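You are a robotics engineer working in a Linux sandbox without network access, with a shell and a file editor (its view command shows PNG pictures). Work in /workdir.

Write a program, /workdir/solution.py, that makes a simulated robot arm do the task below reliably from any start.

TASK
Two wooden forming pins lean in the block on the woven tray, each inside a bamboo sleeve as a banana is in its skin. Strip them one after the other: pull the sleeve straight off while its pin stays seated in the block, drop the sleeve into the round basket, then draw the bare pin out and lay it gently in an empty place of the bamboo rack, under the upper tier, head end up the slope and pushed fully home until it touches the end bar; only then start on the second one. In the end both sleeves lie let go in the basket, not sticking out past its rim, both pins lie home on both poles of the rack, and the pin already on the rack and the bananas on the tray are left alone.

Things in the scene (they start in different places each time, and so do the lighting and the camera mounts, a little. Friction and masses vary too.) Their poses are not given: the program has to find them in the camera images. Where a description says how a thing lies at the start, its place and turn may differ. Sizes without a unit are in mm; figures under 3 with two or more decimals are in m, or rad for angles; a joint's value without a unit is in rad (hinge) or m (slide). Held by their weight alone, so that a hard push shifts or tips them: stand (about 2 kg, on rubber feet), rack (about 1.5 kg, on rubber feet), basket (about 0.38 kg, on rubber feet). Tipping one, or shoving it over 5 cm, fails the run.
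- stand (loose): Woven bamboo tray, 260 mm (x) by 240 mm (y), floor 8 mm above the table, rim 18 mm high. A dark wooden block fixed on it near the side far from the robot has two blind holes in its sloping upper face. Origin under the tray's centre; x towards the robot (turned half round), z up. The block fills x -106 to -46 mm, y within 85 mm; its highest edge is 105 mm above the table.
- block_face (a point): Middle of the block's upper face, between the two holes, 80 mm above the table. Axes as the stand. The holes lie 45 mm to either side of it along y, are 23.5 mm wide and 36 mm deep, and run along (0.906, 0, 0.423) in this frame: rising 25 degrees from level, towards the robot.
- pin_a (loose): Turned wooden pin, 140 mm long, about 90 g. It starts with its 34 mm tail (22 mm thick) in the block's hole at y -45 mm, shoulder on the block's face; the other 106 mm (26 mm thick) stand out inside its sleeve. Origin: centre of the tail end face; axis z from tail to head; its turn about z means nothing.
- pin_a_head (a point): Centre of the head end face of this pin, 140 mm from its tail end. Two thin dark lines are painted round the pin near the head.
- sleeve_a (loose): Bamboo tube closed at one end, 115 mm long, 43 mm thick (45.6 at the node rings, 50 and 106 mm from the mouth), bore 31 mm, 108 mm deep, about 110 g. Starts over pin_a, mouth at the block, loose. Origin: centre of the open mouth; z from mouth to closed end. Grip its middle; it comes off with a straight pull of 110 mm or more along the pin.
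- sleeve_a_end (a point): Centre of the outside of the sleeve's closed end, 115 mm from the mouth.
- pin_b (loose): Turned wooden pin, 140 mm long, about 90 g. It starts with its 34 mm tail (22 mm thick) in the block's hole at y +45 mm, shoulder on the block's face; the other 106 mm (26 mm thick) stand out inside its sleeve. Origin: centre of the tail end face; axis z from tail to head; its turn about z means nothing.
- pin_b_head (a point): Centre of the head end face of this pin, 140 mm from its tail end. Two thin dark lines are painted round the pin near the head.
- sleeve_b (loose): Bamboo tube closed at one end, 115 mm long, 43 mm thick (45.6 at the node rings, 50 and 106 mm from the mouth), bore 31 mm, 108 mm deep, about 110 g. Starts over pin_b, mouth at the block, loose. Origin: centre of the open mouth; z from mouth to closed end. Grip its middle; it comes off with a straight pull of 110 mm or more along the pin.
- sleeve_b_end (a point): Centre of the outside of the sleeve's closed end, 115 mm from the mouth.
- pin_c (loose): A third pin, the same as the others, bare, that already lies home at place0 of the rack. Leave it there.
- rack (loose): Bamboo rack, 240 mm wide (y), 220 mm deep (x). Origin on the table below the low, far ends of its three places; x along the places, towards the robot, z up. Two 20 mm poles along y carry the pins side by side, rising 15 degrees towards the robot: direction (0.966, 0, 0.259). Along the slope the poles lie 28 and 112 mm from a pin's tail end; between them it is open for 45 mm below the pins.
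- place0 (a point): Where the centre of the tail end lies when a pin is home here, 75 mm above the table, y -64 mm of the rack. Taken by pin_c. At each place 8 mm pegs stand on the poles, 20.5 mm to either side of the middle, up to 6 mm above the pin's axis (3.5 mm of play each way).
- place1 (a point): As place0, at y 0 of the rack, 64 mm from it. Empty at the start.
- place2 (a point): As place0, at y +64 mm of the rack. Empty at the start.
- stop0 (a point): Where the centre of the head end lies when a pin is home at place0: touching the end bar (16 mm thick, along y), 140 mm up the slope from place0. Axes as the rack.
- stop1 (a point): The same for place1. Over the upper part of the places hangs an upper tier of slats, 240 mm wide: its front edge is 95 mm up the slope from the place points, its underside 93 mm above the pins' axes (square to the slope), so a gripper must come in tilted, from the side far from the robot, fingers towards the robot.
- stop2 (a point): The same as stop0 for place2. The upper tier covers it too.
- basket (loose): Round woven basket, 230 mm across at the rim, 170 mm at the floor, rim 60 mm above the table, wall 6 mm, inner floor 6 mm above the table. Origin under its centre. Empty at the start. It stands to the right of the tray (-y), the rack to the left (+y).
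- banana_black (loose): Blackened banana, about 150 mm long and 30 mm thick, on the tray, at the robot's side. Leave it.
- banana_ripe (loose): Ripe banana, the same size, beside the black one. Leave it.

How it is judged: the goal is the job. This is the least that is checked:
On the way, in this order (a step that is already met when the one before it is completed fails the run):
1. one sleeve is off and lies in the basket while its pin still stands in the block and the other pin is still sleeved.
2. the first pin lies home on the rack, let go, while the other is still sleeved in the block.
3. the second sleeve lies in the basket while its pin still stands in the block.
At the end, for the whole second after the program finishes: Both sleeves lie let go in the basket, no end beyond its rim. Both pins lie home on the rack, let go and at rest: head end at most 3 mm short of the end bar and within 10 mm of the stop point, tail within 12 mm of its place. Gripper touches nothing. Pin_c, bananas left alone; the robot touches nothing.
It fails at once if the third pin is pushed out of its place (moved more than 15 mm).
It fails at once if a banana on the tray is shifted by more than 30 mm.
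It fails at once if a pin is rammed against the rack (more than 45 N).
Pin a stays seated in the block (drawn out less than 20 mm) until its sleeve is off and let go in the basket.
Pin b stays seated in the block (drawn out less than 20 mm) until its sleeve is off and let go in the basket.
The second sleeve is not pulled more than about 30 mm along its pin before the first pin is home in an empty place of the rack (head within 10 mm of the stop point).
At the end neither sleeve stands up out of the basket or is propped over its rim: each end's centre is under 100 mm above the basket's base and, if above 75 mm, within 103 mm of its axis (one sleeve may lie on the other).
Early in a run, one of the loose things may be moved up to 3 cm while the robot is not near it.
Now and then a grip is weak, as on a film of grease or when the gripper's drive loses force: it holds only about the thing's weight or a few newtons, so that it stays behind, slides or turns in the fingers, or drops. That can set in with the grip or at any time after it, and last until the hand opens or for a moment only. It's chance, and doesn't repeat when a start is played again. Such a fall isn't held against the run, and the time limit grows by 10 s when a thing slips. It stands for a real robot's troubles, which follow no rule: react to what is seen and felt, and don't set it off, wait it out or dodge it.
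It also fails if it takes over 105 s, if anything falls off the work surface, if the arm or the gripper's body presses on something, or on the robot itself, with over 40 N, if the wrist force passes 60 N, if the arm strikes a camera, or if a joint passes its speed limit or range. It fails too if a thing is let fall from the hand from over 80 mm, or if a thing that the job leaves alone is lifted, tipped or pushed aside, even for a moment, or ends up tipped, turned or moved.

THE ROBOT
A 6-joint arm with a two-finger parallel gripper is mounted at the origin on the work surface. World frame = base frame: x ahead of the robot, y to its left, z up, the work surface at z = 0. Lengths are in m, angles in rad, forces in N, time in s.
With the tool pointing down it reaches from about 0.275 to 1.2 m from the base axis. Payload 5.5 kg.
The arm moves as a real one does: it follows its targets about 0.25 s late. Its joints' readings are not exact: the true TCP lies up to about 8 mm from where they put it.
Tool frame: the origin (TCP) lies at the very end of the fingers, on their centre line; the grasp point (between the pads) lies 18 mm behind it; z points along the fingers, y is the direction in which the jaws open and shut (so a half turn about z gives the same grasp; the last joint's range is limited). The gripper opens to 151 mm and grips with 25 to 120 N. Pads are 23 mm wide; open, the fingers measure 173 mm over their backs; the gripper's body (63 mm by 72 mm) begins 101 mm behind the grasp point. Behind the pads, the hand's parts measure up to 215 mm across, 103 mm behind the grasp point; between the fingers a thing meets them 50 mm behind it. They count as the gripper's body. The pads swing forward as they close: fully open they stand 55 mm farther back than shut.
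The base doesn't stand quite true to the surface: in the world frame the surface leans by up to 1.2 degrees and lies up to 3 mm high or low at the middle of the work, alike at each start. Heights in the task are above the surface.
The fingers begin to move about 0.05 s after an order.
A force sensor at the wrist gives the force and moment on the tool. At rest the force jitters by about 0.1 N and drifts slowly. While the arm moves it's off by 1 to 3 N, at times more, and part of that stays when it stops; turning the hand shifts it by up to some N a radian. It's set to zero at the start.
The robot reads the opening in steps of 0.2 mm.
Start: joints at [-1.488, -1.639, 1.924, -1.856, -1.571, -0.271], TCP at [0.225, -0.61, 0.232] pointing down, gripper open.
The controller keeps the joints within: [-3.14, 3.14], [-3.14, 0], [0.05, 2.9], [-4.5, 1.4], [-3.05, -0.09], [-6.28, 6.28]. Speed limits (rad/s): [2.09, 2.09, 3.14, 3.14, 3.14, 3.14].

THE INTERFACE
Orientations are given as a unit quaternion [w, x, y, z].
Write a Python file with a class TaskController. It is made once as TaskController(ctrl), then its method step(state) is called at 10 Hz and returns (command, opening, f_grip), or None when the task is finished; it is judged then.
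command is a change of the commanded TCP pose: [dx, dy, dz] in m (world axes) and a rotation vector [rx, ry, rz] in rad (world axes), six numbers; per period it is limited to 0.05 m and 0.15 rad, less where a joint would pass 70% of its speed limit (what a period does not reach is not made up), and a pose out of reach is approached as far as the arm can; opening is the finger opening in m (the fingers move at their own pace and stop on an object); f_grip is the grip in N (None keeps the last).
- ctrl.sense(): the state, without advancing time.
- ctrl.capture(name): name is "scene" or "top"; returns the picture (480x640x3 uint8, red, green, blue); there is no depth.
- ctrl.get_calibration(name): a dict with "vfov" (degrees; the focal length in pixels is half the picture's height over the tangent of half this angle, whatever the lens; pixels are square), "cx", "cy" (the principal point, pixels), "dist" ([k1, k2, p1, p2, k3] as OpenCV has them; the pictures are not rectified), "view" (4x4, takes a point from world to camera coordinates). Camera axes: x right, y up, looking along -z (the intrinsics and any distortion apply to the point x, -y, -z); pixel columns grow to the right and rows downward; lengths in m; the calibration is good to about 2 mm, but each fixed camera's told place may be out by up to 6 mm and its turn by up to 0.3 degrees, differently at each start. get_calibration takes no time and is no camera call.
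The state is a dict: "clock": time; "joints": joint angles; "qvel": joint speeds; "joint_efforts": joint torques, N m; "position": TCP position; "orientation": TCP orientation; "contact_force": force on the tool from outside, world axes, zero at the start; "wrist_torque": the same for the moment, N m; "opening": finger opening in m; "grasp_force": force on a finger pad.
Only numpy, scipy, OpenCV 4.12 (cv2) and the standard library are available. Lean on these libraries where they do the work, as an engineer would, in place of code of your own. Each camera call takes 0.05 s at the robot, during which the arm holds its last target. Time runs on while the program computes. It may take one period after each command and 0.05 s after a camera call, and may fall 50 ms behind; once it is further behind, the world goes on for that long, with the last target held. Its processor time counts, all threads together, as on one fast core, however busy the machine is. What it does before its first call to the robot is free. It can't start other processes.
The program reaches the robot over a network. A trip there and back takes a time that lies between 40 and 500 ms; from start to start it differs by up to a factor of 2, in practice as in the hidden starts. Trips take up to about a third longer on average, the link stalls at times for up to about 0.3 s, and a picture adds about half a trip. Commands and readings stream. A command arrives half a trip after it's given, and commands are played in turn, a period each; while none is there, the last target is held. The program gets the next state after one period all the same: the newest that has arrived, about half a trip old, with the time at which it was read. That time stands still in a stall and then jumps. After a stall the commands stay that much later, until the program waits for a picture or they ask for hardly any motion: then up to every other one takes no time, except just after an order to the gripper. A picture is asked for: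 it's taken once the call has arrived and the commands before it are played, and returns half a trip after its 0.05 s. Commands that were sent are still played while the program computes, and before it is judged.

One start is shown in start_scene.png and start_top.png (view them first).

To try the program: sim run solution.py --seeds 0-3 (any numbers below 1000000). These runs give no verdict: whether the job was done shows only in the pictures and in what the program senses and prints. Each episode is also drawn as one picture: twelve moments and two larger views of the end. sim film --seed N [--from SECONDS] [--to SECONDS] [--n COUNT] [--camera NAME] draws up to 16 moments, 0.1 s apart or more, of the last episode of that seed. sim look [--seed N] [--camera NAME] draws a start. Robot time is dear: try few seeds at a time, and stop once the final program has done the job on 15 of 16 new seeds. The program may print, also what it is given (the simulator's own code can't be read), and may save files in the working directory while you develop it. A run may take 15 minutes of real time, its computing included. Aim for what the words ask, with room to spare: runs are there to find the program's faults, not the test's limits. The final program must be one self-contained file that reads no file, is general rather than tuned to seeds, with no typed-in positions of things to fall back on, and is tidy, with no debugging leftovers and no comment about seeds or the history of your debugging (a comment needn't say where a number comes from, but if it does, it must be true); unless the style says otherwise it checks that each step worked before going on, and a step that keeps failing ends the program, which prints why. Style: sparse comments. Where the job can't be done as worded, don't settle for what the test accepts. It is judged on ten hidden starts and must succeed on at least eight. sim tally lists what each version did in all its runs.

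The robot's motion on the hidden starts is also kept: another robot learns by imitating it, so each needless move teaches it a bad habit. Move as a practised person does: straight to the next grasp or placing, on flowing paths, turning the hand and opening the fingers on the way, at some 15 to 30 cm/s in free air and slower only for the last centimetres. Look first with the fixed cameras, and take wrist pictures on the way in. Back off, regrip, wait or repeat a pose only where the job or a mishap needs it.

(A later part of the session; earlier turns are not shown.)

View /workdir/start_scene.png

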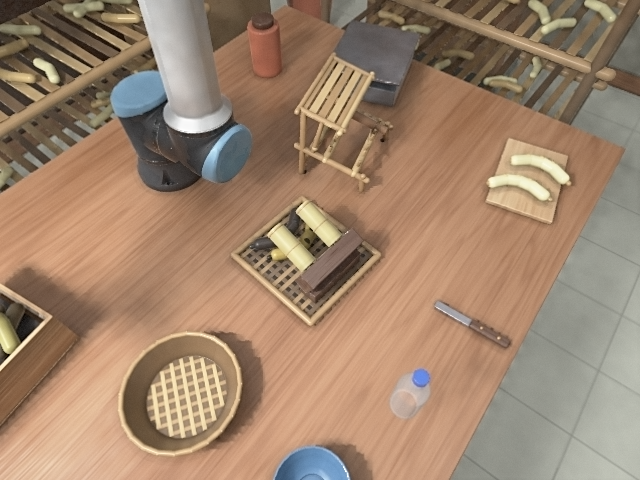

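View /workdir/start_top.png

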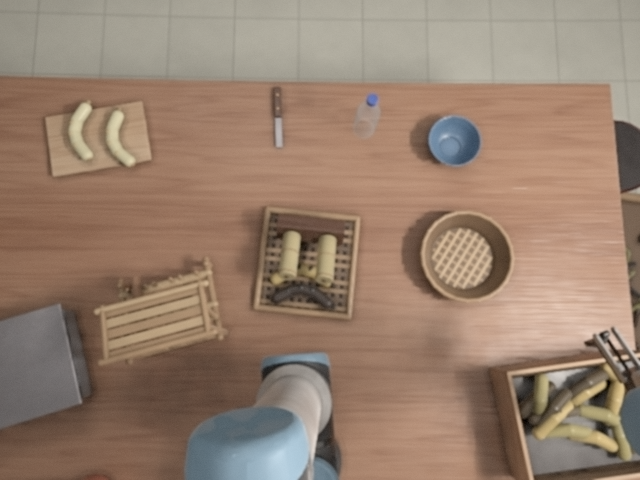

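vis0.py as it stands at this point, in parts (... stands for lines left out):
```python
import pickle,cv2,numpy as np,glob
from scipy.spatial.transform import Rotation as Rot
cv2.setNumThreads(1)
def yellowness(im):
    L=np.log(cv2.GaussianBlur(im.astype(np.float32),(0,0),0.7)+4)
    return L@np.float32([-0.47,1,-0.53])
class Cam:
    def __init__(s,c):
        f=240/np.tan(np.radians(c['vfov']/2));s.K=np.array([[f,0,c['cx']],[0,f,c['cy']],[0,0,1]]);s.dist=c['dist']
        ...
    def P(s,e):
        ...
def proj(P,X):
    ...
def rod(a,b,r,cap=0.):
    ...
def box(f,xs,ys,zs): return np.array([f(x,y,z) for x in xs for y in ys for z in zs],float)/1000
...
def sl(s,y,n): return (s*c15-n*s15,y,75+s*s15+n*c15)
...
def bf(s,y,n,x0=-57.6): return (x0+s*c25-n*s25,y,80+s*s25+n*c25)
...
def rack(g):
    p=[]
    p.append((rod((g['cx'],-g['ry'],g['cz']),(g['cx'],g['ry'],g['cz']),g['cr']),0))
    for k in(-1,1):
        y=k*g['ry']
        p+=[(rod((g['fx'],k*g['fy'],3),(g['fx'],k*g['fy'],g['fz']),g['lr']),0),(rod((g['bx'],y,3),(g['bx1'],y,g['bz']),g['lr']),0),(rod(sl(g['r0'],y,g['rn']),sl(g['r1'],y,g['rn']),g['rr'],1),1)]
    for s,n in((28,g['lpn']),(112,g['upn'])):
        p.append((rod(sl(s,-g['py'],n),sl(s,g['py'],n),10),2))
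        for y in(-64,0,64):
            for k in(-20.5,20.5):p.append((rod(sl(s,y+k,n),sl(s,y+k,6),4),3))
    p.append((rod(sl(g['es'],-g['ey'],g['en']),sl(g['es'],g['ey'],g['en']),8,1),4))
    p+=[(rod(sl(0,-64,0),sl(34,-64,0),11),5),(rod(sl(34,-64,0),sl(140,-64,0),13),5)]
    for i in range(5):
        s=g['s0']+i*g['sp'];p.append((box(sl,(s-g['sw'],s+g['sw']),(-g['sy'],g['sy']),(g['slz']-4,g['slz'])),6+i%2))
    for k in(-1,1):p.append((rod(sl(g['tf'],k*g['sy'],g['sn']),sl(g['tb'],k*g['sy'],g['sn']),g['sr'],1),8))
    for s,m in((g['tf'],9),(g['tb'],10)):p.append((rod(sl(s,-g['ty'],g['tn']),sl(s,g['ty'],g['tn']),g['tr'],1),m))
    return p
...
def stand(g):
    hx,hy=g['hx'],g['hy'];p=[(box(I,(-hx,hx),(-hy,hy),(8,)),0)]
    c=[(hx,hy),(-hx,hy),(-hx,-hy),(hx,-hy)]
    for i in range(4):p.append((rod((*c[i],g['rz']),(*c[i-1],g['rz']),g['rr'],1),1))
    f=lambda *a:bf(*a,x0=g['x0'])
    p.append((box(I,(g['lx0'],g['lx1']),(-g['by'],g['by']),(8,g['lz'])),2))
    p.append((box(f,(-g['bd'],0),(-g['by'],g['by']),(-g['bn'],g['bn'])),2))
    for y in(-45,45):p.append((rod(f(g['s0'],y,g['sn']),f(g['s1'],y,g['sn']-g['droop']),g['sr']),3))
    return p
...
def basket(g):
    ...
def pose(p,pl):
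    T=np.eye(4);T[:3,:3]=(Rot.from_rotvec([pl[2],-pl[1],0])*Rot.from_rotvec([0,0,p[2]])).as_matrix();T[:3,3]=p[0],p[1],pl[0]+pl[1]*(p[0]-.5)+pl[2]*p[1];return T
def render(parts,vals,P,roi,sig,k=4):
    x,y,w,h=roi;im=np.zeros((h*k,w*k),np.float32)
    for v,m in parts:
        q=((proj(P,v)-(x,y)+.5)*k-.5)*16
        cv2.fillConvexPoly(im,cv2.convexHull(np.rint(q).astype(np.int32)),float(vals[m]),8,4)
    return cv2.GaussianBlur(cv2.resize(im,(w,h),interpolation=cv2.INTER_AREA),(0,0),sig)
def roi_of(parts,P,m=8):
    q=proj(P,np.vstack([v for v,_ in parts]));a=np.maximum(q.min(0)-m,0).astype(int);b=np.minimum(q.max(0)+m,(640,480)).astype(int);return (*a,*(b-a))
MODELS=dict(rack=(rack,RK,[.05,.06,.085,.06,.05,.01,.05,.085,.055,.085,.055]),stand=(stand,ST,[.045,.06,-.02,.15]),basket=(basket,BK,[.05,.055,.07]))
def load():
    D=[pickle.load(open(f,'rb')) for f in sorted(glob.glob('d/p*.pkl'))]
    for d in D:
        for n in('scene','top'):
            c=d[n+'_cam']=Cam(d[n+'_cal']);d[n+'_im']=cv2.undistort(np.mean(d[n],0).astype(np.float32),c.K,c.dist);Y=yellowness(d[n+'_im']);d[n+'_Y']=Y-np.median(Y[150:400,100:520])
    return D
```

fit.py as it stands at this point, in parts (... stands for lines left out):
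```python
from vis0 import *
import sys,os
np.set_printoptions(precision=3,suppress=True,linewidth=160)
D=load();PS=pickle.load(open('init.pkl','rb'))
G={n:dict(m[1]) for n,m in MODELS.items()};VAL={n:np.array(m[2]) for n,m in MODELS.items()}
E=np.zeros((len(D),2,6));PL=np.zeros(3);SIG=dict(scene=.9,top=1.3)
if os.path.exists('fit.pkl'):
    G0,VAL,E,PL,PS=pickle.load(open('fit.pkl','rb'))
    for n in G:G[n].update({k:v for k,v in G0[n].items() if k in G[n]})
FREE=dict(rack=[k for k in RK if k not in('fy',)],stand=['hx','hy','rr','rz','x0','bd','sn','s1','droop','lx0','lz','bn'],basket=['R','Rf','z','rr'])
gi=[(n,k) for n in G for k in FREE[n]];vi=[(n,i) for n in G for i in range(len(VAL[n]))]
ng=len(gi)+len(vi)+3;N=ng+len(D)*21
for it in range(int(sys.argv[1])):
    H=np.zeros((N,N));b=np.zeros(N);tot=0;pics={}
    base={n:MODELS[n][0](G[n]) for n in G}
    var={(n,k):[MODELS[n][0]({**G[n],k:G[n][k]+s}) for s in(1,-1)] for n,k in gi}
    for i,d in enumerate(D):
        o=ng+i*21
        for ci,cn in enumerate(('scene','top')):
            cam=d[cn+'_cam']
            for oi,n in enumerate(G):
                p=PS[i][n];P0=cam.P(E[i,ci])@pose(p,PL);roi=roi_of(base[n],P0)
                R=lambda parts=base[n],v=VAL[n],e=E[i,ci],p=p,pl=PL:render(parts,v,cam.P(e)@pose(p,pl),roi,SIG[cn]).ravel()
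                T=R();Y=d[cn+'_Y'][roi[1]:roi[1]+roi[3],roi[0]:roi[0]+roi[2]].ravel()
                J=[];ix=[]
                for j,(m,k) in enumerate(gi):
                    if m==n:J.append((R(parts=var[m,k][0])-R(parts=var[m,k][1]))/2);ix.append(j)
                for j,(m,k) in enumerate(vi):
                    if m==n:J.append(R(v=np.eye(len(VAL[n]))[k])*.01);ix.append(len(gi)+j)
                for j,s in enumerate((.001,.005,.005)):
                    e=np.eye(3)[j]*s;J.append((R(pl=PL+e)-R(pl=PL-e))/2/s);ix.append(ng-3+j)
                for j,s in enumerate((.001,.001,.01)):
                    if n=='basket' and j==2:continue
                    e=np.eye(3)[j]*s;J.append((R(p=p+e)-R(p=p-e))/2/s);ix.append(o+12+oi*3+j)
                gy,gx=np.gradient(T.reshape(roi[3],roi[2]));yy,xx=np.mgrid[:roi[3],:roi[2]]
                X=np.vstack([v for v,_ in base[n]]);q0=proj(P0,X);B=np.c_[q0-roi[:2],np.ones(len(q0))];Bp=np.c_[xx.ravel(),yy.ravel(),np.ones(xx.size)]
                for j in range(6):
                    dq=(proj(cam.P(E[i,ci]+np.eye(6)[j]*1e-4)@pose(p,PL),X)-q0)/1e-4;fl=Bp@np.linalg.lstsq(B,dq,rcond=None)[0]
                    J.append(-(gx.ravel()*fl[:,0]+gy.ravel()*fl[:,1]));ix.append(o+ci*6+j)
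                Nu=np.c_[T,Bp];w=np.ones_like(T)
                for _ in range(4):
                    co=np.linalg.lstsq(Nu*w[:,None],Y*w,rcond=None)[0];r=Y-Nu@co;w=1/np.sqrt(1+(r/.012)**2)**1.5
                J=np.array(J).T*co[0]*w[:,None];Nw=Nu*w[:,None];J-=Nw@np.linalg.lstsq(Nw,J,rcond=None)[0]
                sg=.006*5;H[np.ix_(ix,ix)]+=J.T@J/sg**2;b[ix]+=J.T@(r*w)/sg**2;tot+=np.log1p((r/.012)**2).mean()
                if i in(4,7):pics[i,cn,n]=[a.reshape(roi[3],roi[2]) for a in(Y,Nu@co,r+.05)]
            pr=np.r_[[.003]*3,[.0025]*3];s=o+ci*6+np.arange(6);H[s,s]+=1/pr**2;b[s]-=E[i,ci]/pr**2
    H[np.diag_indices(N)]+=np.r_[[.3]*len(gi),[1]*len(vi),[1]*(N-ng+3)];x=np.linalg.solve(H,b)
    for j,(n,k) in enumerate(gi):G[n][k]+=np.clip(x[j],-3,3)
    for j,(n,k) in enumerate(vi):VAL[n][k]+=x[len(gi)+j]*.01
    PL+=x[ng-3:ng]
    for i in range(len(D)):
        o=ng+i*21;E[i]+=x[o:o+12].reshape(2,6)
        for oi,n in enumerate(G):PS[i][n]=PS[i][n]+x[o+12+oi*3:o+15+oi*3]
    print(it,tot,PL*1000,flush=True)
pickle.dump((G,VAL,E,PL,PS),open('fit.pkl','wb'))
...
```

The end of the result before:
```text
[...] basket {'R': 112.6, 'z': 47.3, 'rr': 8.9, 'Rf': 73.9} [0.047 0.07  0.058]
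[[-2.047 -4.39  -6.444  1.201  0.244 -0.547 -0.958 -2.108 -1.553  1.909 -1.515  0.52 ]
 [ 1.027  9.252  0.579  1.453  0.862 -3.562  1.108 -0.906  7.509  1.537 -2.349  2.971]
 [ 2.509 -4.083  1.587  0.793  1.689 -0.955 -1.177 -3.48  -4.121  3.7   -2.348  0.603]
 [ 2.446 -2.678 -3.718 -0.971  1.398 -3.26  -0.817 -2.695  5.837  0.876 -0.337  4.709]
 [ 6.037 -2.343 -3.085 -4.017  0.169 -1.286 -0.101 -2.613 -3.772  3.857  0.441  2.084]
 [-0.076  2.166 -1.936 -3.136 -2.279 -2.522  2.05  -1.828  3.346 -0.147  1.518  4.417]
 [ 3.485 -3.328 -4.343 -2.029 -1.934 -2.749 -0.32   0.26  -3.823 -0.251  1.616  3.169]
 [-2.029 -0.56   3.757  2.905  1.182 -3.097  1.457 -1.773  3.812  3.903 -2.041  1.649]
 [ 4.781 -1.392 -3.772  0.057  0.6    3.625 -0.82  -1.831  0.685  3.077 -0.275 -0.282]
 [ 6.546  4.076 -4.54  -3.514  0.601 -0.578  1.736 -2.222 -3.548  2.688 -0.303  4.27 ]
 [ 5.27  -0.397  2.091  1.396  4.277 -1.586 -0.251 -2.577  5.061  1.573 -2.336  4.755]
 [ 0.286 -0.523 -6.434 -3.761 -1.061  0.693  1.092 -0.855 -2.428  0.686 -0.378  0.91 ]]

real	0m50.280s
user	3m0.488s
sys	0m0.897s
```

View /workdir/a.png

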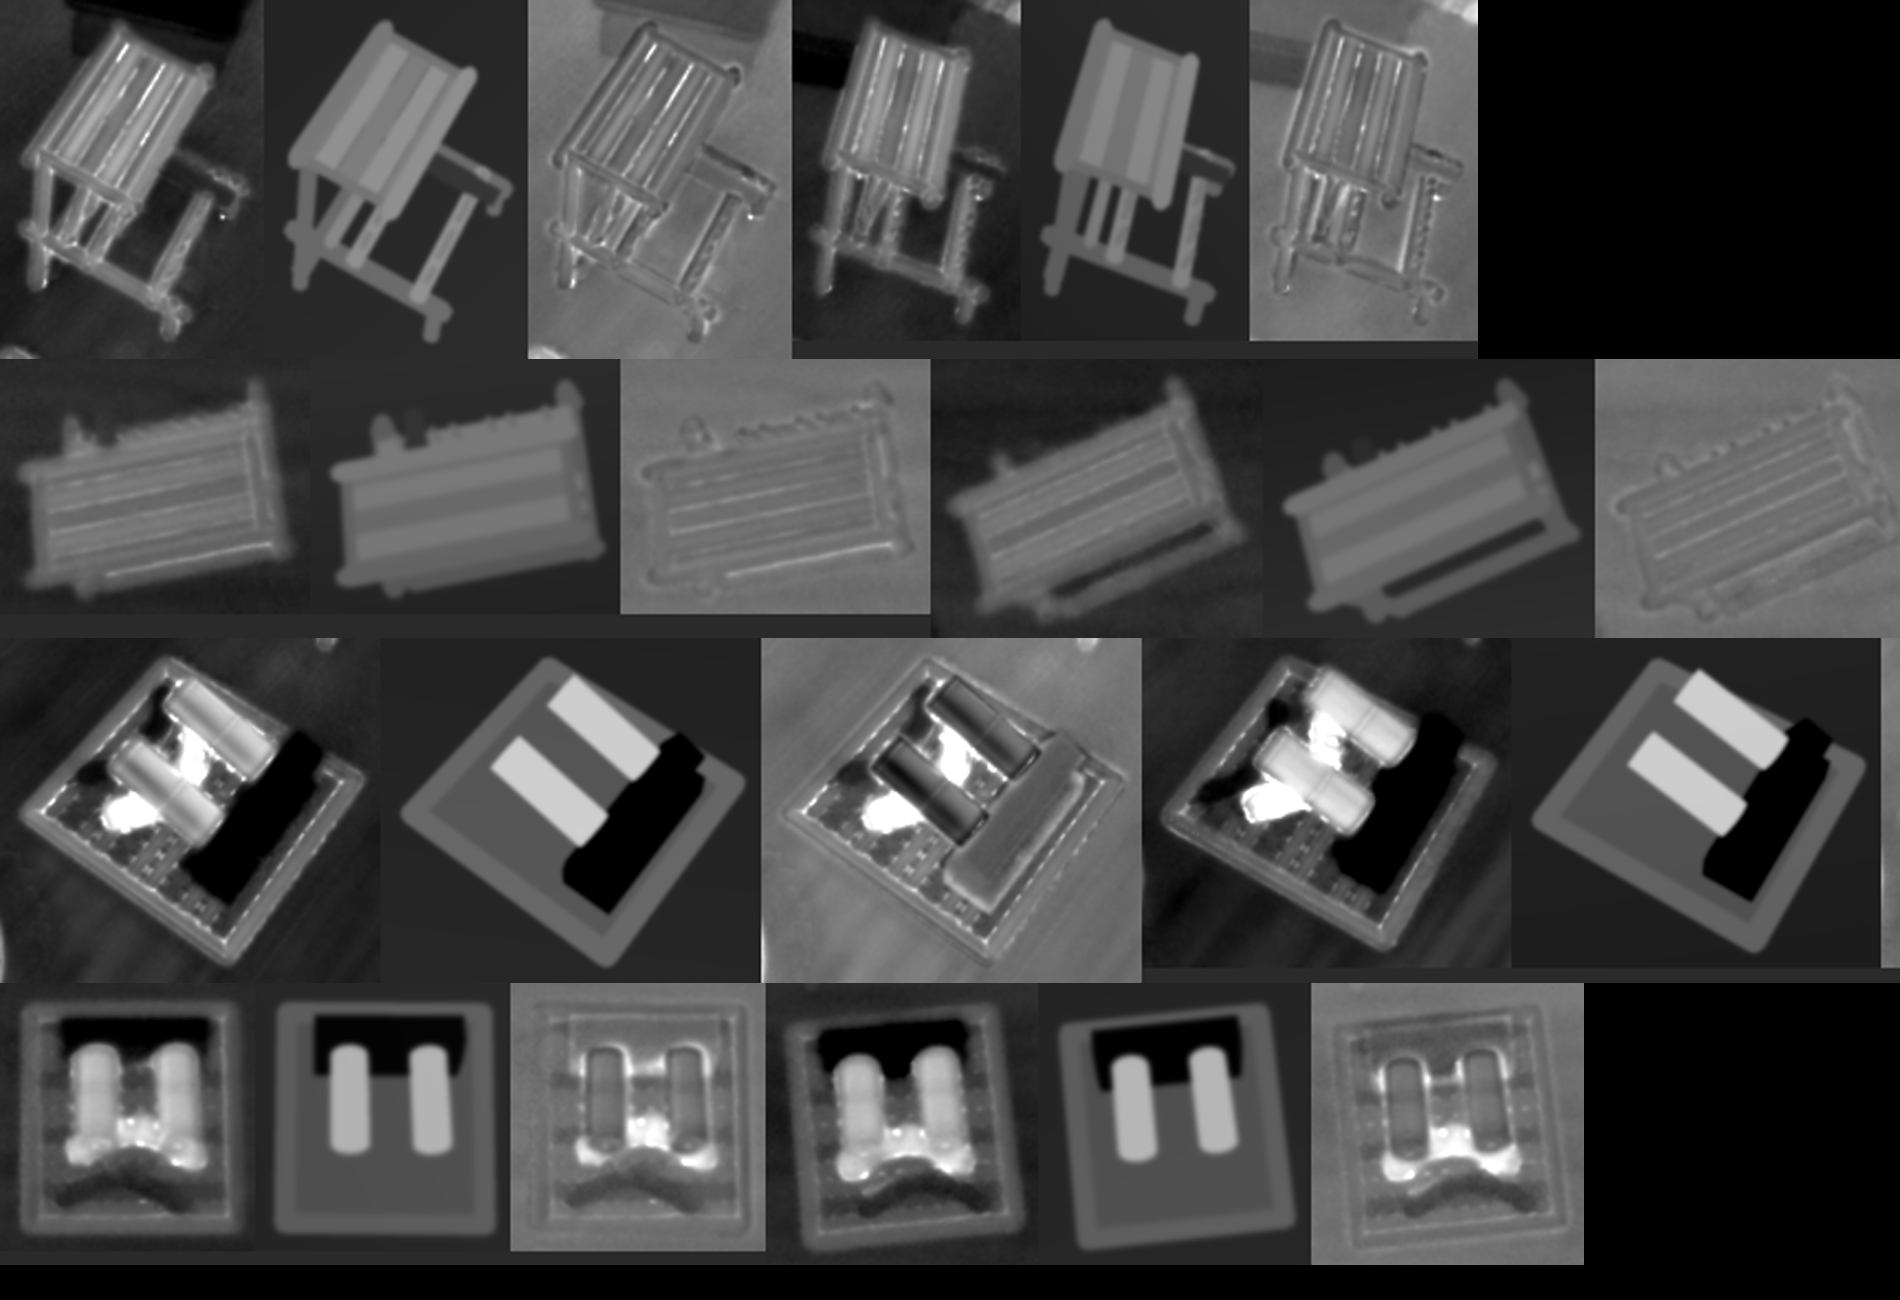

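```bash
cd /workdir; python3 - <<'E'
import re
s=open('vis0.py').read()
s=s[:s.index('def yellowness')]+'''def features(im):
    im=im.astype(np.float32);g=im@np.float32([.299,.587,.114])
    L=np.log(cv2.GaussianBlur(im+(cv2.GaussianBlur(g,(0,0),1.2)-g)[...,None],(0,0),0.6).clip(0)+4)
    return np.dstack([L@np.float32([-0.47,1,-0.53]),np.log(cv2.GaussianBlur(g,(0,0),.7)+4)])
'''+s[s.index('class Cam'):]
s=s[:s.index('def render')]+'''def render(parts,vals,P,roi,sig,k=4):
    x,y,w,h=roi;im=np.zeros((h*k,w*k),np.uint8)
    for v,m in parts:
        q=((proj(P,v)-(x,y)+.5)*k-.5)*16
        cv2.fillConvexPoly(im,cv2.convexHull(np.rint(q).astype(np.int32)),m+1,8,4)
    return im
def shade(ids,vals,sig,k=4):
    v=np.vstack([[0,1],vals]).astype(np.float32);v[:,0]*=v[:,1]
    im=cv2.resize(v[ids],None,fx=1/k,fy=1/k,interpolation=cv2.INTER_AREA)
    c=cv2.GaussianBlur(im,(0,0),np.hypot(sig,1.15))
    return np.dstack([c[...,0]/c[...,1],np.log(cv2.GaussianBlur(im[...,1],(0,0),sig))])
'''+s[s.index('def roi_of'):]
s=s.replace("Y=yellowness(d[n+'_im']);d[n+'_Y']=Y-np.median(Y[150:400,100:520])","Y=features(d[n+'_im']);d[n+'_Y']=Y-np.median(Y[150:400,100:520],(0,1))")
s=s.replace("[.05,.06,.085,.06,.05,.01,.05,.085,.055,.085,.055]","[(a,1.1) for a in[.05,.06,.085,.06,.05,.01,.05,.085,.055,.085,.055]]+[(.05,.6)]").replace("[.045,.06,-.02,.15]","[(.045,.6),(.06,1.1),(-.02,.5),(.15,1.4),(.2,1),(0,.45)]").replace("[.05,.055,.07]","[(.05,.8),(.055,1),(.07,1)]")
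s=s.replace("    for i in range(5):\n","    p.append((box(sl,(g['tf'],g['tb']),(-g['sy'],g['sy']),(g['slz']-2,)),11))\n    for i in range(5):\n")
s=s.replace("    f=lambda *a:bf","    for x,m,b in((g['b1'],4,g['c1']),(g['b2'],5,g['c2'])):\n        for k in(-1,1):p.append((rod((x,0,23),(x+b,k*60,23),14,1),m))\n    f=lambda *a:bf").replace("droop=0","droop=2,b1=20,c1=30,b2=70,c2=30")
open('vis0.py','w').write(s)
s=open('fit.py').read()
s=s.replace("SIG=dict(scene=.9,top=1.3)","SIG=dict(scene=.7,top=1.1);SC=np.array([.008,.13])")
s=s.replace("for i in range(len(VAL[n]))]","for i in range(VAL[n].size)]").replace("'lz','bn']","'lz','bn','b1','b2','c1','c2']")
s=s.replace("render(parts,v,cam.P(e)@pose(p,pl),roi,SIG[cn]).ravel()","(shade(render(parts,v,cam.P(e)@pose(p,pl),roi,0),v,SIG[cn])/SC).ravel()")
s=s.replace("roi[0]+roi[2]].ravel()","roi[0]+roi[2]];Y=(Y/SC).ravel();ids=render(base[n],0,P0,roi,0)")
s=s.replace("J.append(R(v=np.eye(len(VAL[n]))[k])*.01)","J.append((shade(ids,VAL[n]+np.eye(VAL[n].size)[k].reshape(-1,2)*SC*.1,SIG[cn])/SC).ravel()*10-T*10)")
s=s.replace("gy,gx=np.gradient(T.reshape(roi[3],roi[2]));yy,xx=np.mgrid[:roi[3],:roi[2]]","gy,gx=np.gradient(T.reshape(roi[3],roi[2],2),axis=(0,1));yy,xx,cc=np.mgrid[:roi[3],:roi[2],:2];cc=cc.reshape(-1,1)")
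s=s.replace("Nu=np.c_[T,Bp];","Nu=np.c_[T,Bp];Nu=np.c_[Nu*(1-cc),Nu*cc];").replace("(r/.012)","(r/1.5)").replace("*co[0]*","*np.where(cc,co[4],co[0])*").replace("sg=.006*5","sg=4")
s=s.replace("[a.reshape(roi[3],roi[2]) for a in(Y,Nu@co,r+.05)]","[a.reshape(roi[3],roi[2],2)[...,int(sys.argv[2])]*.008+.05*int(sys.argv[2]) for a in(Y,Nu@co,r+6-6*int(sys.argv[2]))]")
s=s.replace("VAL[n][k]+=x[len(gi)+j]*.01","VAL[n].flat[k]+=np.clip(x[len(gi)+j],-1,1)*SC[k%2]").replace("}},VAL[n])","}},VAL[n].tolist())").replace("[.3]*len(gi)","[.15]*len(gi)")
open('fit.py','w').write(s)
import pickle
G,V,E,PL,PS=pickle.load(open('fit.pkl','rb'))
import vis0,numpy as np
pickle.dump(({n:m[1] for n,m in vis0.MODELS.items()},{n:np.array(m[2]) for n,m in vis0.MODELS.items()},E,PL,PS),open('fit.pkl','wb'))
E
time OMP_NUM_THREADS=2 python3 fit.py 12 1
```

View /workdir/a.png

```text
0 35.58515718673891 [ 3.372 15.467 -9.487]
1 32.107235255361786 [ 3.69  17.421 -7.081]
2 29.849586585599692 [ 4.173 17.538 -5.965]
3 28.64276401748111 [ 4.24  16.68  -5.321]
4 28.038485550761543 [ 4.462 16.652 -5.158]
5 27.695163764420066 [ 4.625 17.235 -5.671]
6 27.492438209593768 [ 4.826 16.761 -5.891]
7 27.389850074238602 [ 4.65  16.773 -5.799]
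8 27.327092986420286 [ 4.848 17.013 -5.637]
9 27.28911514778044 [ 5.108 16.589 -5.71 ]
10 27.257151183551994 [ 4.994 15.856 -5.704]
11 27.240050637791274 [ 4.808 15.673 -5.976]
rack {'ry': 107.4, 'rn': -25.8, 'r0': -7.3, 'r1': 192.5, 'rr': 9.5, 'fx': 9.0, 'fz': 51.1, 'bx': 184.7, 'bx1': 170.3, 'bz': 220.7, 'lr': 8.7, 'cx': 184.0, 'cz': 28.3, 'cr': 10.4, 'py': 110.9, 'lpn': -24.1, 'upn': -22.7, 'es': 146.6, 'en': -6.0, 'ey': 106.8, 'tf': 101.6, 'tb': 213.7, 'tn': 97.9, 'ty': 118.8, 'tr': 7.3, 'sy': 109.7, 'sr': 4.7, 'sn': 97.7, 's0': 111.6, 'sp': 24.0, 'sw': 8.0, 'slz': 102.4, 'fy': 112.0} [[0.051 1.052]
 [0.05  1.486]
 [0.074 1.682]
 [0.06  1.317]
 [0.068 1.565]
 [0.007 1.184]
 [0.06  1.967]
 [0.075 2.66 ]
 [0.056 2.469]
 [0.076 2.467]
 [0.058 1.954]
 [0.065 1.02 ]]
stand {'hx': 131.5, 'hy': 121.6, 'rz': 8.8, 'rr': 7.5, 'x0': -56.6, 'bn': 27.3, 'bd': 41.5, 'by': 85.0, 'sn': -3.5, 's0': 0.0, 's1': 113.1, 'sr': 21.5, 'lx0': -108.4, 'lx1': -50.0, 'lz': 43.0, 'droop': 7.6, 'b1': 16.3, 'c1': 29.4, 'b2': 75.5, 'c2': 21.2} [[ 0.046  0.518]
 [ 0.062  1.245]
 [-0.037  0.435]
 [ 0.145  1.892]
 [ 0.201  1.049]
 [-0.002  0.351]]
basket {'R': 113.6, 'z': 51.6, 'rr': 6.7, 'Rf': 75.2} [[0.045 0.411]
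 [0.068 1.23 ]
 [0.062 1.162]]
[[-1.919 -2.26  -7.691  0.461 -0.595  0.103  0.363 -2.15  -0.544  2.417 -0.725  1.044]
 [ 1.155  7.477  3.393 -0.197  0.915 -3.117  0.759  0.84   7.508  0.039 -4.308  0.952]
 [ 4.064  0.925 -0.656 -0.558  2.291 -1.188  1.04  -6.28  -0.66   5.685 -0.918  0.851]
 [ 0.78  -2.564 -2.649 -1.491 -1.294 -1.858  1.231 -0.591  6.168 -1.309  0.119  4.22 ]
 [ 5.938 -0.638 -1.45  -5.104 -1.223 -0.813  0.724 -3.029 -2.997  2.798  1.915  0.848]
 [ 0.853  2.172  0.317 -3.195 -1.766 -1.53   2.014 -1.952  3.284 -0.602  0.402  5.357]
 [ 3.501 -1.38  -4.558 -3.363 -1.434  0.539  1.147  0.203 -1.306  0.076  2.602  0.077]
 [-0.235 -0.347  1.599  1.135  0.43  -4.424  1.853 -2.764  3.77   4.065 -2.019  0.381]
 [ 4.277  2.158 -4.819 -0.58  -0.759  3.424  0.962 -1.002  1.281  3.061  1.812 -3.588]
 [ 4.338  4.918 -3.746 -5.719 -0.876  0.201  3.583 -0.085 -1.448  2.027  0.826  1.703]
 [ 4.245  1.693  0.115  0.24   4.445 -1.553  1.638 -2.127  4.411  1.511 -1.283  3.164]
 [ 2.299 -0.668 -3.141 -4.186 -5.038  2.146  1.84   1.389 -1.583 -0.457 -0.418 -0.756]]

real	4m58.909s
user	7m15.717s
sys	0m4.635s
```

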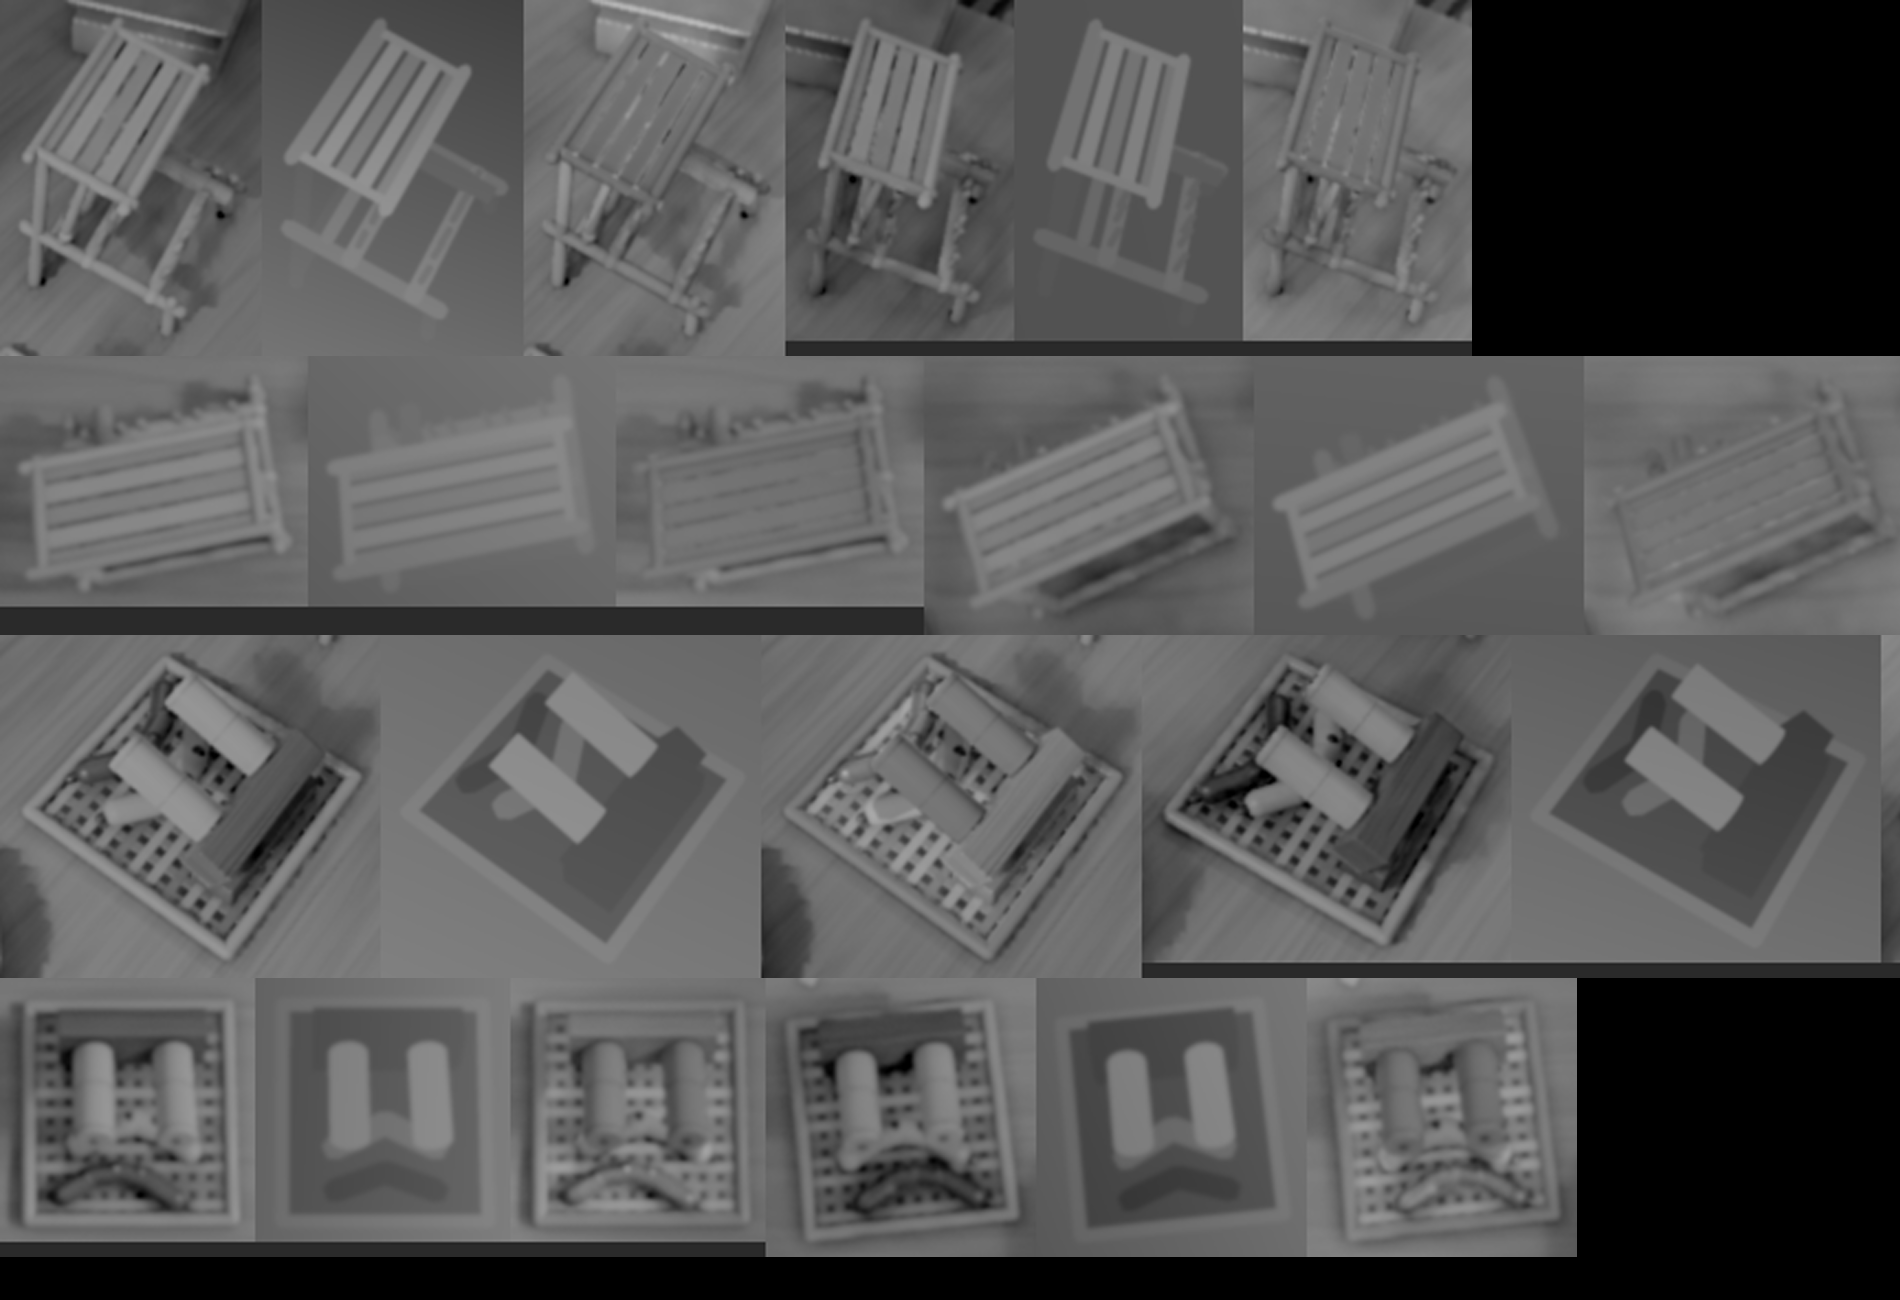

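```bash
cd /workdir; cat > p_vis.py <<'E'
"""Strip two sleeved pins: sleeves into the basket, pins home on the rack."""
from collections import deque

import cv2
import numpy as np
from scipy.spatial.transform import Rotation as Rot

cv2.setNumThreads(1)
DT = 0.1
MM = 1e-3
TABLE_Z, TABLE_SLOPE = 0.003, np.array([0.016, -0.006])  # the base's fixed lean, at x = 0.5, y = 0


class Failure(Exception):
    pass


# ---------------------------------------------------------------- geometry

def frame(x=0.0, y=0.0, z=0.0, rise=0.0):
    """Shift in mm, then a turn about y that raises the x axis by `rise` degrees."""
    T = np.eye(4)
    T[:3, :3] = Rot.from_euler("y", -rise, degrees=True).as_matrix()
    T[:3, 3] = np.array([x, y, z]) * MM
    return T


def shifted(T, d):
    T = T.copy()
    T[:3, 3] += d
    return T


def apply(T, X):
    return X @ T[:3, :3].T + T[:3, 3]


def on_table(x, y, yaw):
    T = np.eye(4)
    T[:3, :3] = (Rot.from_rotvec([TABLE_SLOPE[1], -TABLE_SLOPE[0], 0]) * Rot.from_euler("z", yaw)).as_matrix()
    T[:3, 3] = x, y, TABLE_Z + TABLE_SLOPE @ (x - 0.5, y)
    return T


def circle(n):
    a = np.arange(n) * 2 * np.pi / n
    return np.c_[np.cos(a), np.sin(a)]


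def rod(a, b, r, T=np.eye(4), rounded=False):
    a, b = np.array(a, float), np.array(b, float)
    d = (b - a) / np.linalg.norm(b - a)
    u = np.cross(d, [0.3, 0.5, 0.8])
    u /= np.linalg.norm(u)
    ring = r * circle(12) @ np.array([u, np.cross(d, u)])
    caps = [a - 0.8 * r * d + 0.6 * ring, b + 0.8 * r * d + 0.6 * ring] if rounded else []
    return apply(T, np.vstack([a + ring, b + ring] + caps) * MM)


def box(xs, ys, zs, T=np.eye(4)):
    return apply(T, np.array([(x, y, z) for x in xs for y in ys for z in zs]) * MM)


# A model is a list of (convex point set, (yellowness, brightness against the table)), in drawing order.
FACE = frame(-57.6, 0, 80, rise=25)  # block face in the stand; x along the holes
SLOPE = frame(0, 0, 75, rise=15)     # place1 in the rack; x up the slope
SLEEVE_LOOK, PIN_LOOK = (0.145, 1.9), (0.007, 1.2)


def seated_sleeve(y):
    return FACE @ frame(0, y, -3, rise=-3.5)  # loose parts sag


def seated_pin(y):
    return FACE @ frame(0, y, -0.7, rise=-2.5) @ frame(-34)


def sleeve_model(T=np.eye(4)):
    return [(rod((0, 0, 0), (115, 0, 0), 21.5, T), SLEEVE_LOOK)]


def pin_model(T=np.eye(4)):
    return [(rod((0, 0, 0), (34, 0, 0), 11, T), PIN_LOOK), (rod((34, 0, 0), (140, 0, 0), 13, T), PIN_LOOK)]


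def stand_model():
    corners = [(131, 121, 10), (-131, 121, 10), (-131, -121, 10), (131, -121, 10)]
    parts = [(box((-131, 131), (-121, 121), (8,)), (0.046, 0.55))]
    parts += [(rod(corners[i], corners[i - 1], 7.5, rounded=True), (0.062, 1.25)) for i in range(4)]
    parts += [(box((-108, -50), (-85, 85), (8, 45)), (-0.037, 0.44)),
              (box((-41, 0), (-85, 85), (-27.5, 27.5), FACE), (-0.037, 0.44))]
    for y in (-60, 60):
        parts += [(rod((16, 0, 23), (46, y, 23), 14, rounded=True), (0.2, 1.05)),
                  (rod((75, 0, 23), (97, y, 23), 14, rounded=True), (0.0, 0.35))]
    return parts


def rack_model():
    def bar(s, n, half, r):
        return rod((s, -half, n), (s, half, n), r, SLOPE, rounded=True)

    brown, pale = (0.052, 1.3), (0.072, 1.7)
    parts = [(rod((184, -107, 29), (184, 107, 29), 10), (0.05, 1.05))]
    for k in (-1, 1):
        parts += [(rod((9, k * 111, 3), (9, k * 111, 55), 8.5), (0.05, 1.05)),
                  (rod((185, k * 107.5, 3), (170, k * 107.5, 221), 8.5), (0.05, 1.05)),
                  (rod((-7, k * 107.5, -25), (192, k * 107.5, -25), 9.5, SLOPE, rounded=True), (0.05, 1.5))]
    for s in (28, 112):
        parts.append((rod((s, -111, -23), (s, 111, -23), 10, SLOPE), pale))
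        parts += [(rod((s, y + k, -23), (s, y + k, 6), 4, SLOPE), brown) for y in (-64, 0, 64) for k in (-20.5, 20.5)]
    parts += [(bar(147, -4, 107, 8), pale)] + pin_model(SLOPE @ frame(0, -64))
    parts.append((box((102, 214), (-110, 110), (101,), SLOPE), (0.065, 1.0)))
    for i in range(5):
        s = 111.6 + 24 * i
        parts.append((box((s - 8, s + 8), (-110, 110), (99, 103), SLOPE), (0.075, 2.65) if i % 2 else (0.06, 2.0)))
    parts += [(rod((102, y, 98.5), (214, y, 98.5), 4.7, SLOPE, rounded=True), (0.056, 2.45)) for y in (-110, 110)]
    return parts + [(bar(101.6, 98.5, 119, 7.3), (0.076, 2.45)), (bar(213.7, 98.5, 119, 7.3), (0.058, 1.95))]


def basket_model():
    def ring(r, z):
        return np.c_[r * circle(24), np.full(24, z)]

    rim = ring(113.6, 54)
    parts = [(np.vstack([rim, ring(85, 0)]) * MM, (0.045, 0.45)), (ring(76, 6) * MM, (0.068, 1.2))]
    return parts + [(rod(rim[i], rim[i - 1], 6.5), (0.062, 1.15)) for i in range(24)]


def arm_hulls(state):
    """Generous convex bounds of the arm's links, to mask them in pictures."""
    links = [(0.1807, 0, 90), (0, -0.6127, 0), (0, -0.57155, 0), (0.17415, 0, 90), (0.11985, 0, -90), (0.11655, 0, 0)]
    T, F = np.diag([-1.0, -1, 1, 1]), []
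    for q, (d, a, twist) in zip(state["joints"], links):
        step = np.eye(4)
        step[:3, :3] = Rot.from_euler("ZX", [q, np.radians(twist)]).as_matrix()
        step[:3, 3] = a * np.cos(q), a * np.sin(q), d
        T = T @ step
        F.append(T)

    def at(i, z=0):
        return F[i][:3, 3] / MM + z * F[i][:3, 2]

    spans = [(at(0, 176), at(1, 176), 85), (at(1, 220), at(1, 10), 80), (at(1, 39), at(2, 39), 65),
             (at(2, 0), at(3), 62), (at(3, -30), at(4), 62), (at(4, -30), at(5, 70), 62)]
    return [rod(a, b, r, rounded=True) for a, b, r in spans]


# ---------------------------------------------------------------- vision

NOISE = np.float32([0.008, 0.16])  # of yellowness and log brightness


def project(P, X):
    h = X @ P[:, :3].T + P[:, 3]
    return h[..., :2] / h[..., 2:]


def fill(canvas, points, value):
    cv2.fillConvexPoly(canvas, cv2.convexHull(np.rint(points * 16).astype(np.int32)), value, cv2.LINE_8, 4)


class Camera:
    def __init__(self, ctrl, name, blur):
        cal = ctrl.get_calibration(name)
        f = 240 / np.tan(np.radians(cal["vfov"] / 2))
        self.name, self.blur = name, blur
        self.K = np.array([[f, 0, cal["cx"]], [0, f, cal["cy"]], [0, 0, 1]])
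        self.maps = cv2.initUndistortRectifyMap(self.K, np.asarray(cal["dist"], float), None, self.K, (640, 480), cv2.CV_32FC1)
        self.view = np.diag([1.0, -1, -1, 1]) @ cal["view"]
        self.error = np.zeros(6)
        self.image = self.free = None

    def matrix(self, error=None):
        e = self.error if error is None else error
        return self.K @ np.c_[cv2.Rodrigues(e[3:])[0], e[:3]] @ self.view

    def load(self, rgb, hulls):
        """Keep yellowness (zero for the table, greys and shadows) and log brightness, in units of noise."""
        rgb = cv2.remap(rgb.astype(np.float32), *self.maps, cv2.INTER_LINEAR, borderMode=cv2.BORDER_REPLICATE)
        grey = cv2.cvtColor(rgb, cv2.COLOR_RGB2GRAY)
        rgb += (cv2.GaussianBlur(grey, (0, 0), 1.2) - grey)[..., None]  # colour is blurrier than brightness
        logs = cv2.log(np.maximum(cv2.GaussianBlur(rgb, (0, 0), 0.6), 0) + 4)
        image = cv2.merge([cv2.transform(logs, np.float32([[-0.47, 1, -0.53]])),
                           cv2.log(cv2.GaussianBlur(grey, (0, 0), 0.7) + 4)])
        self.image = (image - np.median(image[120:400:4, 100:540:4], axis=(0, 1))) / NOISE
        self.free = np.ones((480, 640), np.uint8)
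        for hull in hulls:
            fill(self.free, project(self.matrix(), hull).clip(-5000, 5000), 0)

    def render(self, parts, T, margin=7, k=3):
        """Expected picture of a model, its top left pixel, and the part seen in each pixel."""
        P = self.matrix() @ T
        points = [project(P, v) for v, _ in parts]
        every = np.vstack(points)
        corner = np.floor(every.min(0)).astype(int) - margin
        w, h = np.ceil(every.max(0)).astype(int) + margin - corner
        ids = np.zeros((h * k, w * k), np.uint8)
        for i, q in enumerate(points):
            fill(ids, (q - corner + 0.5) * k - 0.5, i + 1)
        looks = np.float32([(0, 1)] + [(y * b, b) for _, (y, b) in parts])
        mix = cv2.resize(looks.take(ids, axis=0), (w, h), interpolation=cv2.INTER_AREA)
        colour = cv2.GaussianBlur(mix, (0, 0), np.hypot(self.blur, 1.15))
        bright = cv2.GaussianBlur(mix[..., 1], (0, 0), self.blur)
        return np.dstack([colour[..., 0] / colour[..., 1], np.log(bright)]) / NOISE, corner, ids[k // 2::k, k // 2::k]

    def window(self, corner, shape, motion=(0, 0, 0)):
        """The picture and its mask under a template that is shifted and turned about its middle."""
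        h, w = shape[:2]
        M = cv2.getRotationMatrix2D((w / 2, h / 2), -np.degrees(motion[2]), 1)
        M[:, 2] += corner + np.asarray(motion[:2])
        flags = cv2.INTER_LINEAR | cv2.WARP_INVERSE_MAP
        return cv2.warpAffine(self.image, M, (w, h), flags=flags), cv2.warpAffine(self.free, M, (w, h), flags=flags) > 0

    def slide(self, template, corner, reach):
        """Best whole-pixel shift of a template within `reach`, and its correlation."""
        h, w = template.shape[:2]
        image, free = self.window(corner - reach, (h + 2 * reach, w + 2 * reach))
        image = np.clip(image, -8, 25) * free[..., None]
        _, score, _, at = cv2.minMaxLoc(cv2.matchTemplate(image, template, cv2.TM_CCOEFF_NORMED))
        return np.array(at) - reach, score

    def align(self, template, corner, start, near):
        """Robust Lucas-Kanade: shift and turn of a template, and their information matrix."""
        h, w = template.shape[:2]
        rows, cols = np.nonzero(near)
        x, y = np.float32(cols - w / 2), np.float32(rows - h / 2)
        gy, gx = (g[rows, cols] for g in np.gradient(template, axis=(0, 1)))
        design = [np.c_[-gx[:, c], -gy[:, c], gx[:, c] * y - gy[:, c] * x, template[rows, cols, c], x, y, np.ones_like(x)]
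                  for c in (0, 1)]
        motion, light = np.array([*start, 0.0]), np.float32([[1, 0, 0, 0], [0.8, 0, 0, 0]])
        for i in range(7):
            image, free = self.window(corner, template.shape, motion)
            H, b = np.diag([1e-2, 1e-2, 1e2] + [1e-2] * 8), np.zeros(11)
            for c, A in enumerate(design):
                r = image[rows, cols, c] - A[:, 3:] @ light[c]
                weighted = A.T * (free[rows, cols] / (1 + (r / np.float32(max(1.5, 5 - 1.5 * i))) ** 2) ** 1.5)
                own = np.r_[0:3, 3 + 4 * c:7 + 4 * c]
                H[np.ix_(own, own)] += weighted @ A
                b[own] += weighted @ r
            step = np.linalg.solve(H, b)
            motion += step[:3]
            light += step[3:].reshape(2, 4)
        return motion, np.linalg.inv(25 * np.linalg.inv(H)[:3, :3] + np.diag([0.15, 0.15, 0.003]) ** 2)


def flow(P0, P1, X, middle):
    """Shift and turn about `middle` that best explain the change between two projections of X."""
    q = project(P0, X)
    d, r = project(P1, X) - q, q - q.mean(0)
    turn = np.sum(r[:, 0] * d[:, 1] - r[:, 1] * d[:, 0]) / np.sum(r * r)
    arm = middle - q.mean(0)
    return np.r_[d.mean(0) + turn * np.array([-arm[1], arm[0]]), turn]


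class Thing:
    """Something that stands on the table; its place is (x, y, yaw)."""

    def __init__(self, name, parts, height, yaws):
        self.name, self.parts, self.height, self.yaws = name, parts, height, yaws
        self.extras = []
        self.place = None

    def pose(self, place=None):
        return on_table(*(self.place if place is None else place))

    def model(self):
        return self.parts + self.extras

    def follow(self, camera, shift):
        """Move to where a shift in the picture puts it."""
        P = camera.matrix() @ on_table(0, 0, 0)
        plane = np.c_[P[:, :2], P[:, 3] + P[:, 2] * self.height]
        seen = plane @ [*self.place[:2], 1]
        h = np.linalg.solve(plane, [*(seen[:2] / seen[2] + shift), 1])
        self.place[:2] = h[:2] / h[2]

    def search(self, camera):
        """Find it anywhere in the picture, facing the robot more or less."""
        small = cv2.pyrDown(np.clip(camera.image, -8, 25) * camera.free[..., None])
        self.place = np.zeros(3)
        self.follow(camera, camera.K[:2, 2] - project(camera.matrix(), np.array([0, 0, self.height])))
        for yaws in self.yaws:
            found = []
            for yaw in self.place[2] + np.radians(yaws):
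                template, corner, _ = camera.render(self.model(), self.pose([*self.place[:2], yaw]), k=1)
                _, score, _, at = cv2.minMaxLoc(cv2.matchTemplate(small, cv2.pyrDown(template), cv2.TM_CCOEFF_NORMED))
                found.append((score, yaw, *(2 * np.array(at) - corner)))
            score, self.place[2], *shift = max(found)
            self.follow(camera, shift)
        if score < 0.5:
            raise Failure(f"cannot find the {self.name}")

    def observe(self, camera, reach=3):
        """Misfit in one picture, its information, and its derivatives by place and by camera error."""
        parts = self.model()
        template, corner, ids = camera.render(parts, self.pose())
        start, _ = camera.slide(template, corner, reach)
        motion, info = camera.align(template, corner, start, cv2.dilate(ids, np.ones((11, 11))) > 0)
        X = np.array([v[i] for v, _ in parts for i in (0, -1)])
        P, middle = camera.matrix() @ self.pose(), corner + np.array(template.shape[1::-1]) / 2
        moved = [camera.matrix() @ self.pose(self.place + d) for d in 1e-4 * np.eye(3)]
        moved += [camera.matrix(camera.error + d) @ self.pose() for d in 1e-4 * np.eye(6)]
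        return motion, info, np.array([flow(P, Q, X, middle) for Q in moved]).T / 1e-4


def adjust(cameras, things):
    """One Gauss-Newton step on the things' places and the cameras' mounting errors together."""
    n = 6 * len(cameras)
    prior = np.r_[np.tile([3e-3] * 3 + [2.5e-3] * 3, len(cameras)), [0.1] * 3 * len(things)] ** -2
    H = np.diag(prior)
    b = -prior * np.r_[np.ravel([c.error for c in cameras]), np.zeros(3 * len(things))]
    for i, camera in enumerate(cameras):
        for j, thing in enumerate(things):
            motion, info, J = thing.observe(camera, reach=5)
            if len(thing.yaws[0]) == 1:
                motion, J, info = motion[:2], J[:2] * [1, 1, 0, 1, 1, 1, 1, 1, 1], info[:2, :2] / 4
            own = np.r_[n + 3 * j:n + 3 * j + 3, 6 * i:6 * i + 6]
            H[np.ix_(own, own)] += J.T @ info @ J
            b[own] += J.T @ info @ motion
    step = np.linalg.solve(H, b)
    for i, camera in enumerate(cameras):
        camera.error += step[6 * i:6 * i + 6]
    for j, thing in enumerate(things):
        thing.place += step[n + 3 * j:n + 3 * j + 3]


def make_things():
    turns = [np.arange(140, 221, 10), np.arange(-20, 21, 8), np.arange(-4, 5, 2)]
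    return (Thing("stand", stand_model(), 0.03, turns), Thing("rack", rack_model(), 0.19, turns),
            Thing("basket", basket_model(), 0.04, [[180], [0]]))
E
cat > t1.py <<'E'
from p_vis import *
import pickle,glob,time
np.set_printoptions(precision=1,suppress=True,linewidth=160)
PS=pickle.load(open('fit.pkl','rb'))[4]
for i,f in enumerate(sorted(glob.glob('d/p*.pkl'))):
    d=pickle.load(open(f,'rb'))
    class C: get_calibration=staticmethod(lambda n:d[n+'_cal'])
    cams=[Camera(C,'scene',.7),Camera(C,'top',1.1)];th=make_things();th[0].extras=sleeve_model(seated_sleeve(-45))+sleeve_model(seated_sleeve(45))
    t=[time.process_time()]
    for c in cams:c.load(d[c.name][0],arm_hulls(d['s0']))
    t.append(time.process_time())
    for x in th:x.search(cams[1])
    t.append(time.process_time())
    for k in range(3):
        p=np.array([x.place for x in th]);adjust(cams,th)
    t.append(time.process_time())
    print(i,np.diff(t)*1000,*[(x.place-PS[i][x.name])*1000 for x in th],np.abs(p-np.array([x.place for x in th])).max().round(4),np.array([x.observe(c)[0][:2] for x in th[:2] for c in cams]).ravel())
E
OMP_NUM_THREADS=1 python3 t1.py
```

```text
0 [ 59.7 854.  364.7] [ 2.4 -1.7  1.2] [ 2.2 -0.3  0.3] [   2.3   -3.2 3141.6] 0.0002 [-0.   0.1 -0.1  0.   0.  -0.1  0.1 -0. ]
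1 [ 32.3 834.2 350.2] [ 3.9 -1.4  4.1] [ 4.3 -2.5  2.2] [   3.7   -0.1 3141.6] 0.0003 [ 0.1 -0.   0.1  0.1 -0.1  0.  -0.  -0.1]
2 [ 35.8 854.2 349.9] [9.4 1.5 6. ] [9.  2.6 2.6] [   9.3    1.5 3141.6] 0.0002 [ 0.  0. -0.  0. -0. -0.  0. -0.]
3 [ 30.5 834.3 361.8] [ 1.3 -2.4  1.6] [ 2.7 -3.1 -0.6] [   1.5   -2.2 3141.6] 0.0001 [ 0.1  0.   0.   0.1 -0.1 -0.1  0.  -0.1]
4 [ 29.9 832.1 348.9] [ 6.  -1.   1.1] [ 5.9 -0.   0.8] [   6.2   -1.7 3141.6] 0.001 [ 0. -0.  0.  0. -0.  0. -0. -0.]
5 [ 33.4 845.1 361.2] [ 2.3 -3.9 -1.9] [ 3.6 -4.1 -2.9] [   2.1   -3.6 3141.6] 0.0009 [ 0.1 -0.   0.1  0.  -0.1 -0.  -0.  -0.1]
6 [ 33.1 847.4 348.2] [ 1.7 -3.   3.1] [ 1.6 -2.4 -1.5] [   2.    -3.8 3141.6] 0.0003 [-0.1  0.  -0.  -0.   0.  -0.   0.   0. ]
7 [ 30.1 849.8 356.1] [3.7 0.6 4.5] [3.3 0.2 5.1] [   3.5   -0.2 3141.6] 0.0003 [ 0.   0.  -0.   0.  -0.  -0.1  0.  -0.1]
8 [ 28.8 850.  357.1] [ 4.8 -2.9  1.4] [ 4.7 -2.7  1.3] [   5.    -3.9 3141.6] 0.0002 [-0.1  0.  -0.1 -0.1  0.1 -0.   0.   0.1]
9 [ 31.  854.4 355.8] [ 5.6 -4.7  0.6] [ 5.7 -4.4 -0.8] [   5.1   -5.5 3141.6] 0.0001 [ 0.  -0.1  0.1 -0.1  0.   0.1 -0.   0. ]
10 [ 35.  879.3 380.4] [ 6.8  1.5 -0.7] [7.3 1.5 1.8] [   6.1    1.6 3141.6] 0.0003 [ 0.  0.  0.  0. -0. -0.  0. -0.]
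11 [ 39.6 891.1 582.8] [-1.3 -3.   0.1] [-1.4 -2.6 -4. ] [  -1.8   -4.6 3141.6] 0.0003 [ 0.2  0.1 -0.   0.1 -0.  -0.   0.  -0.1]
```

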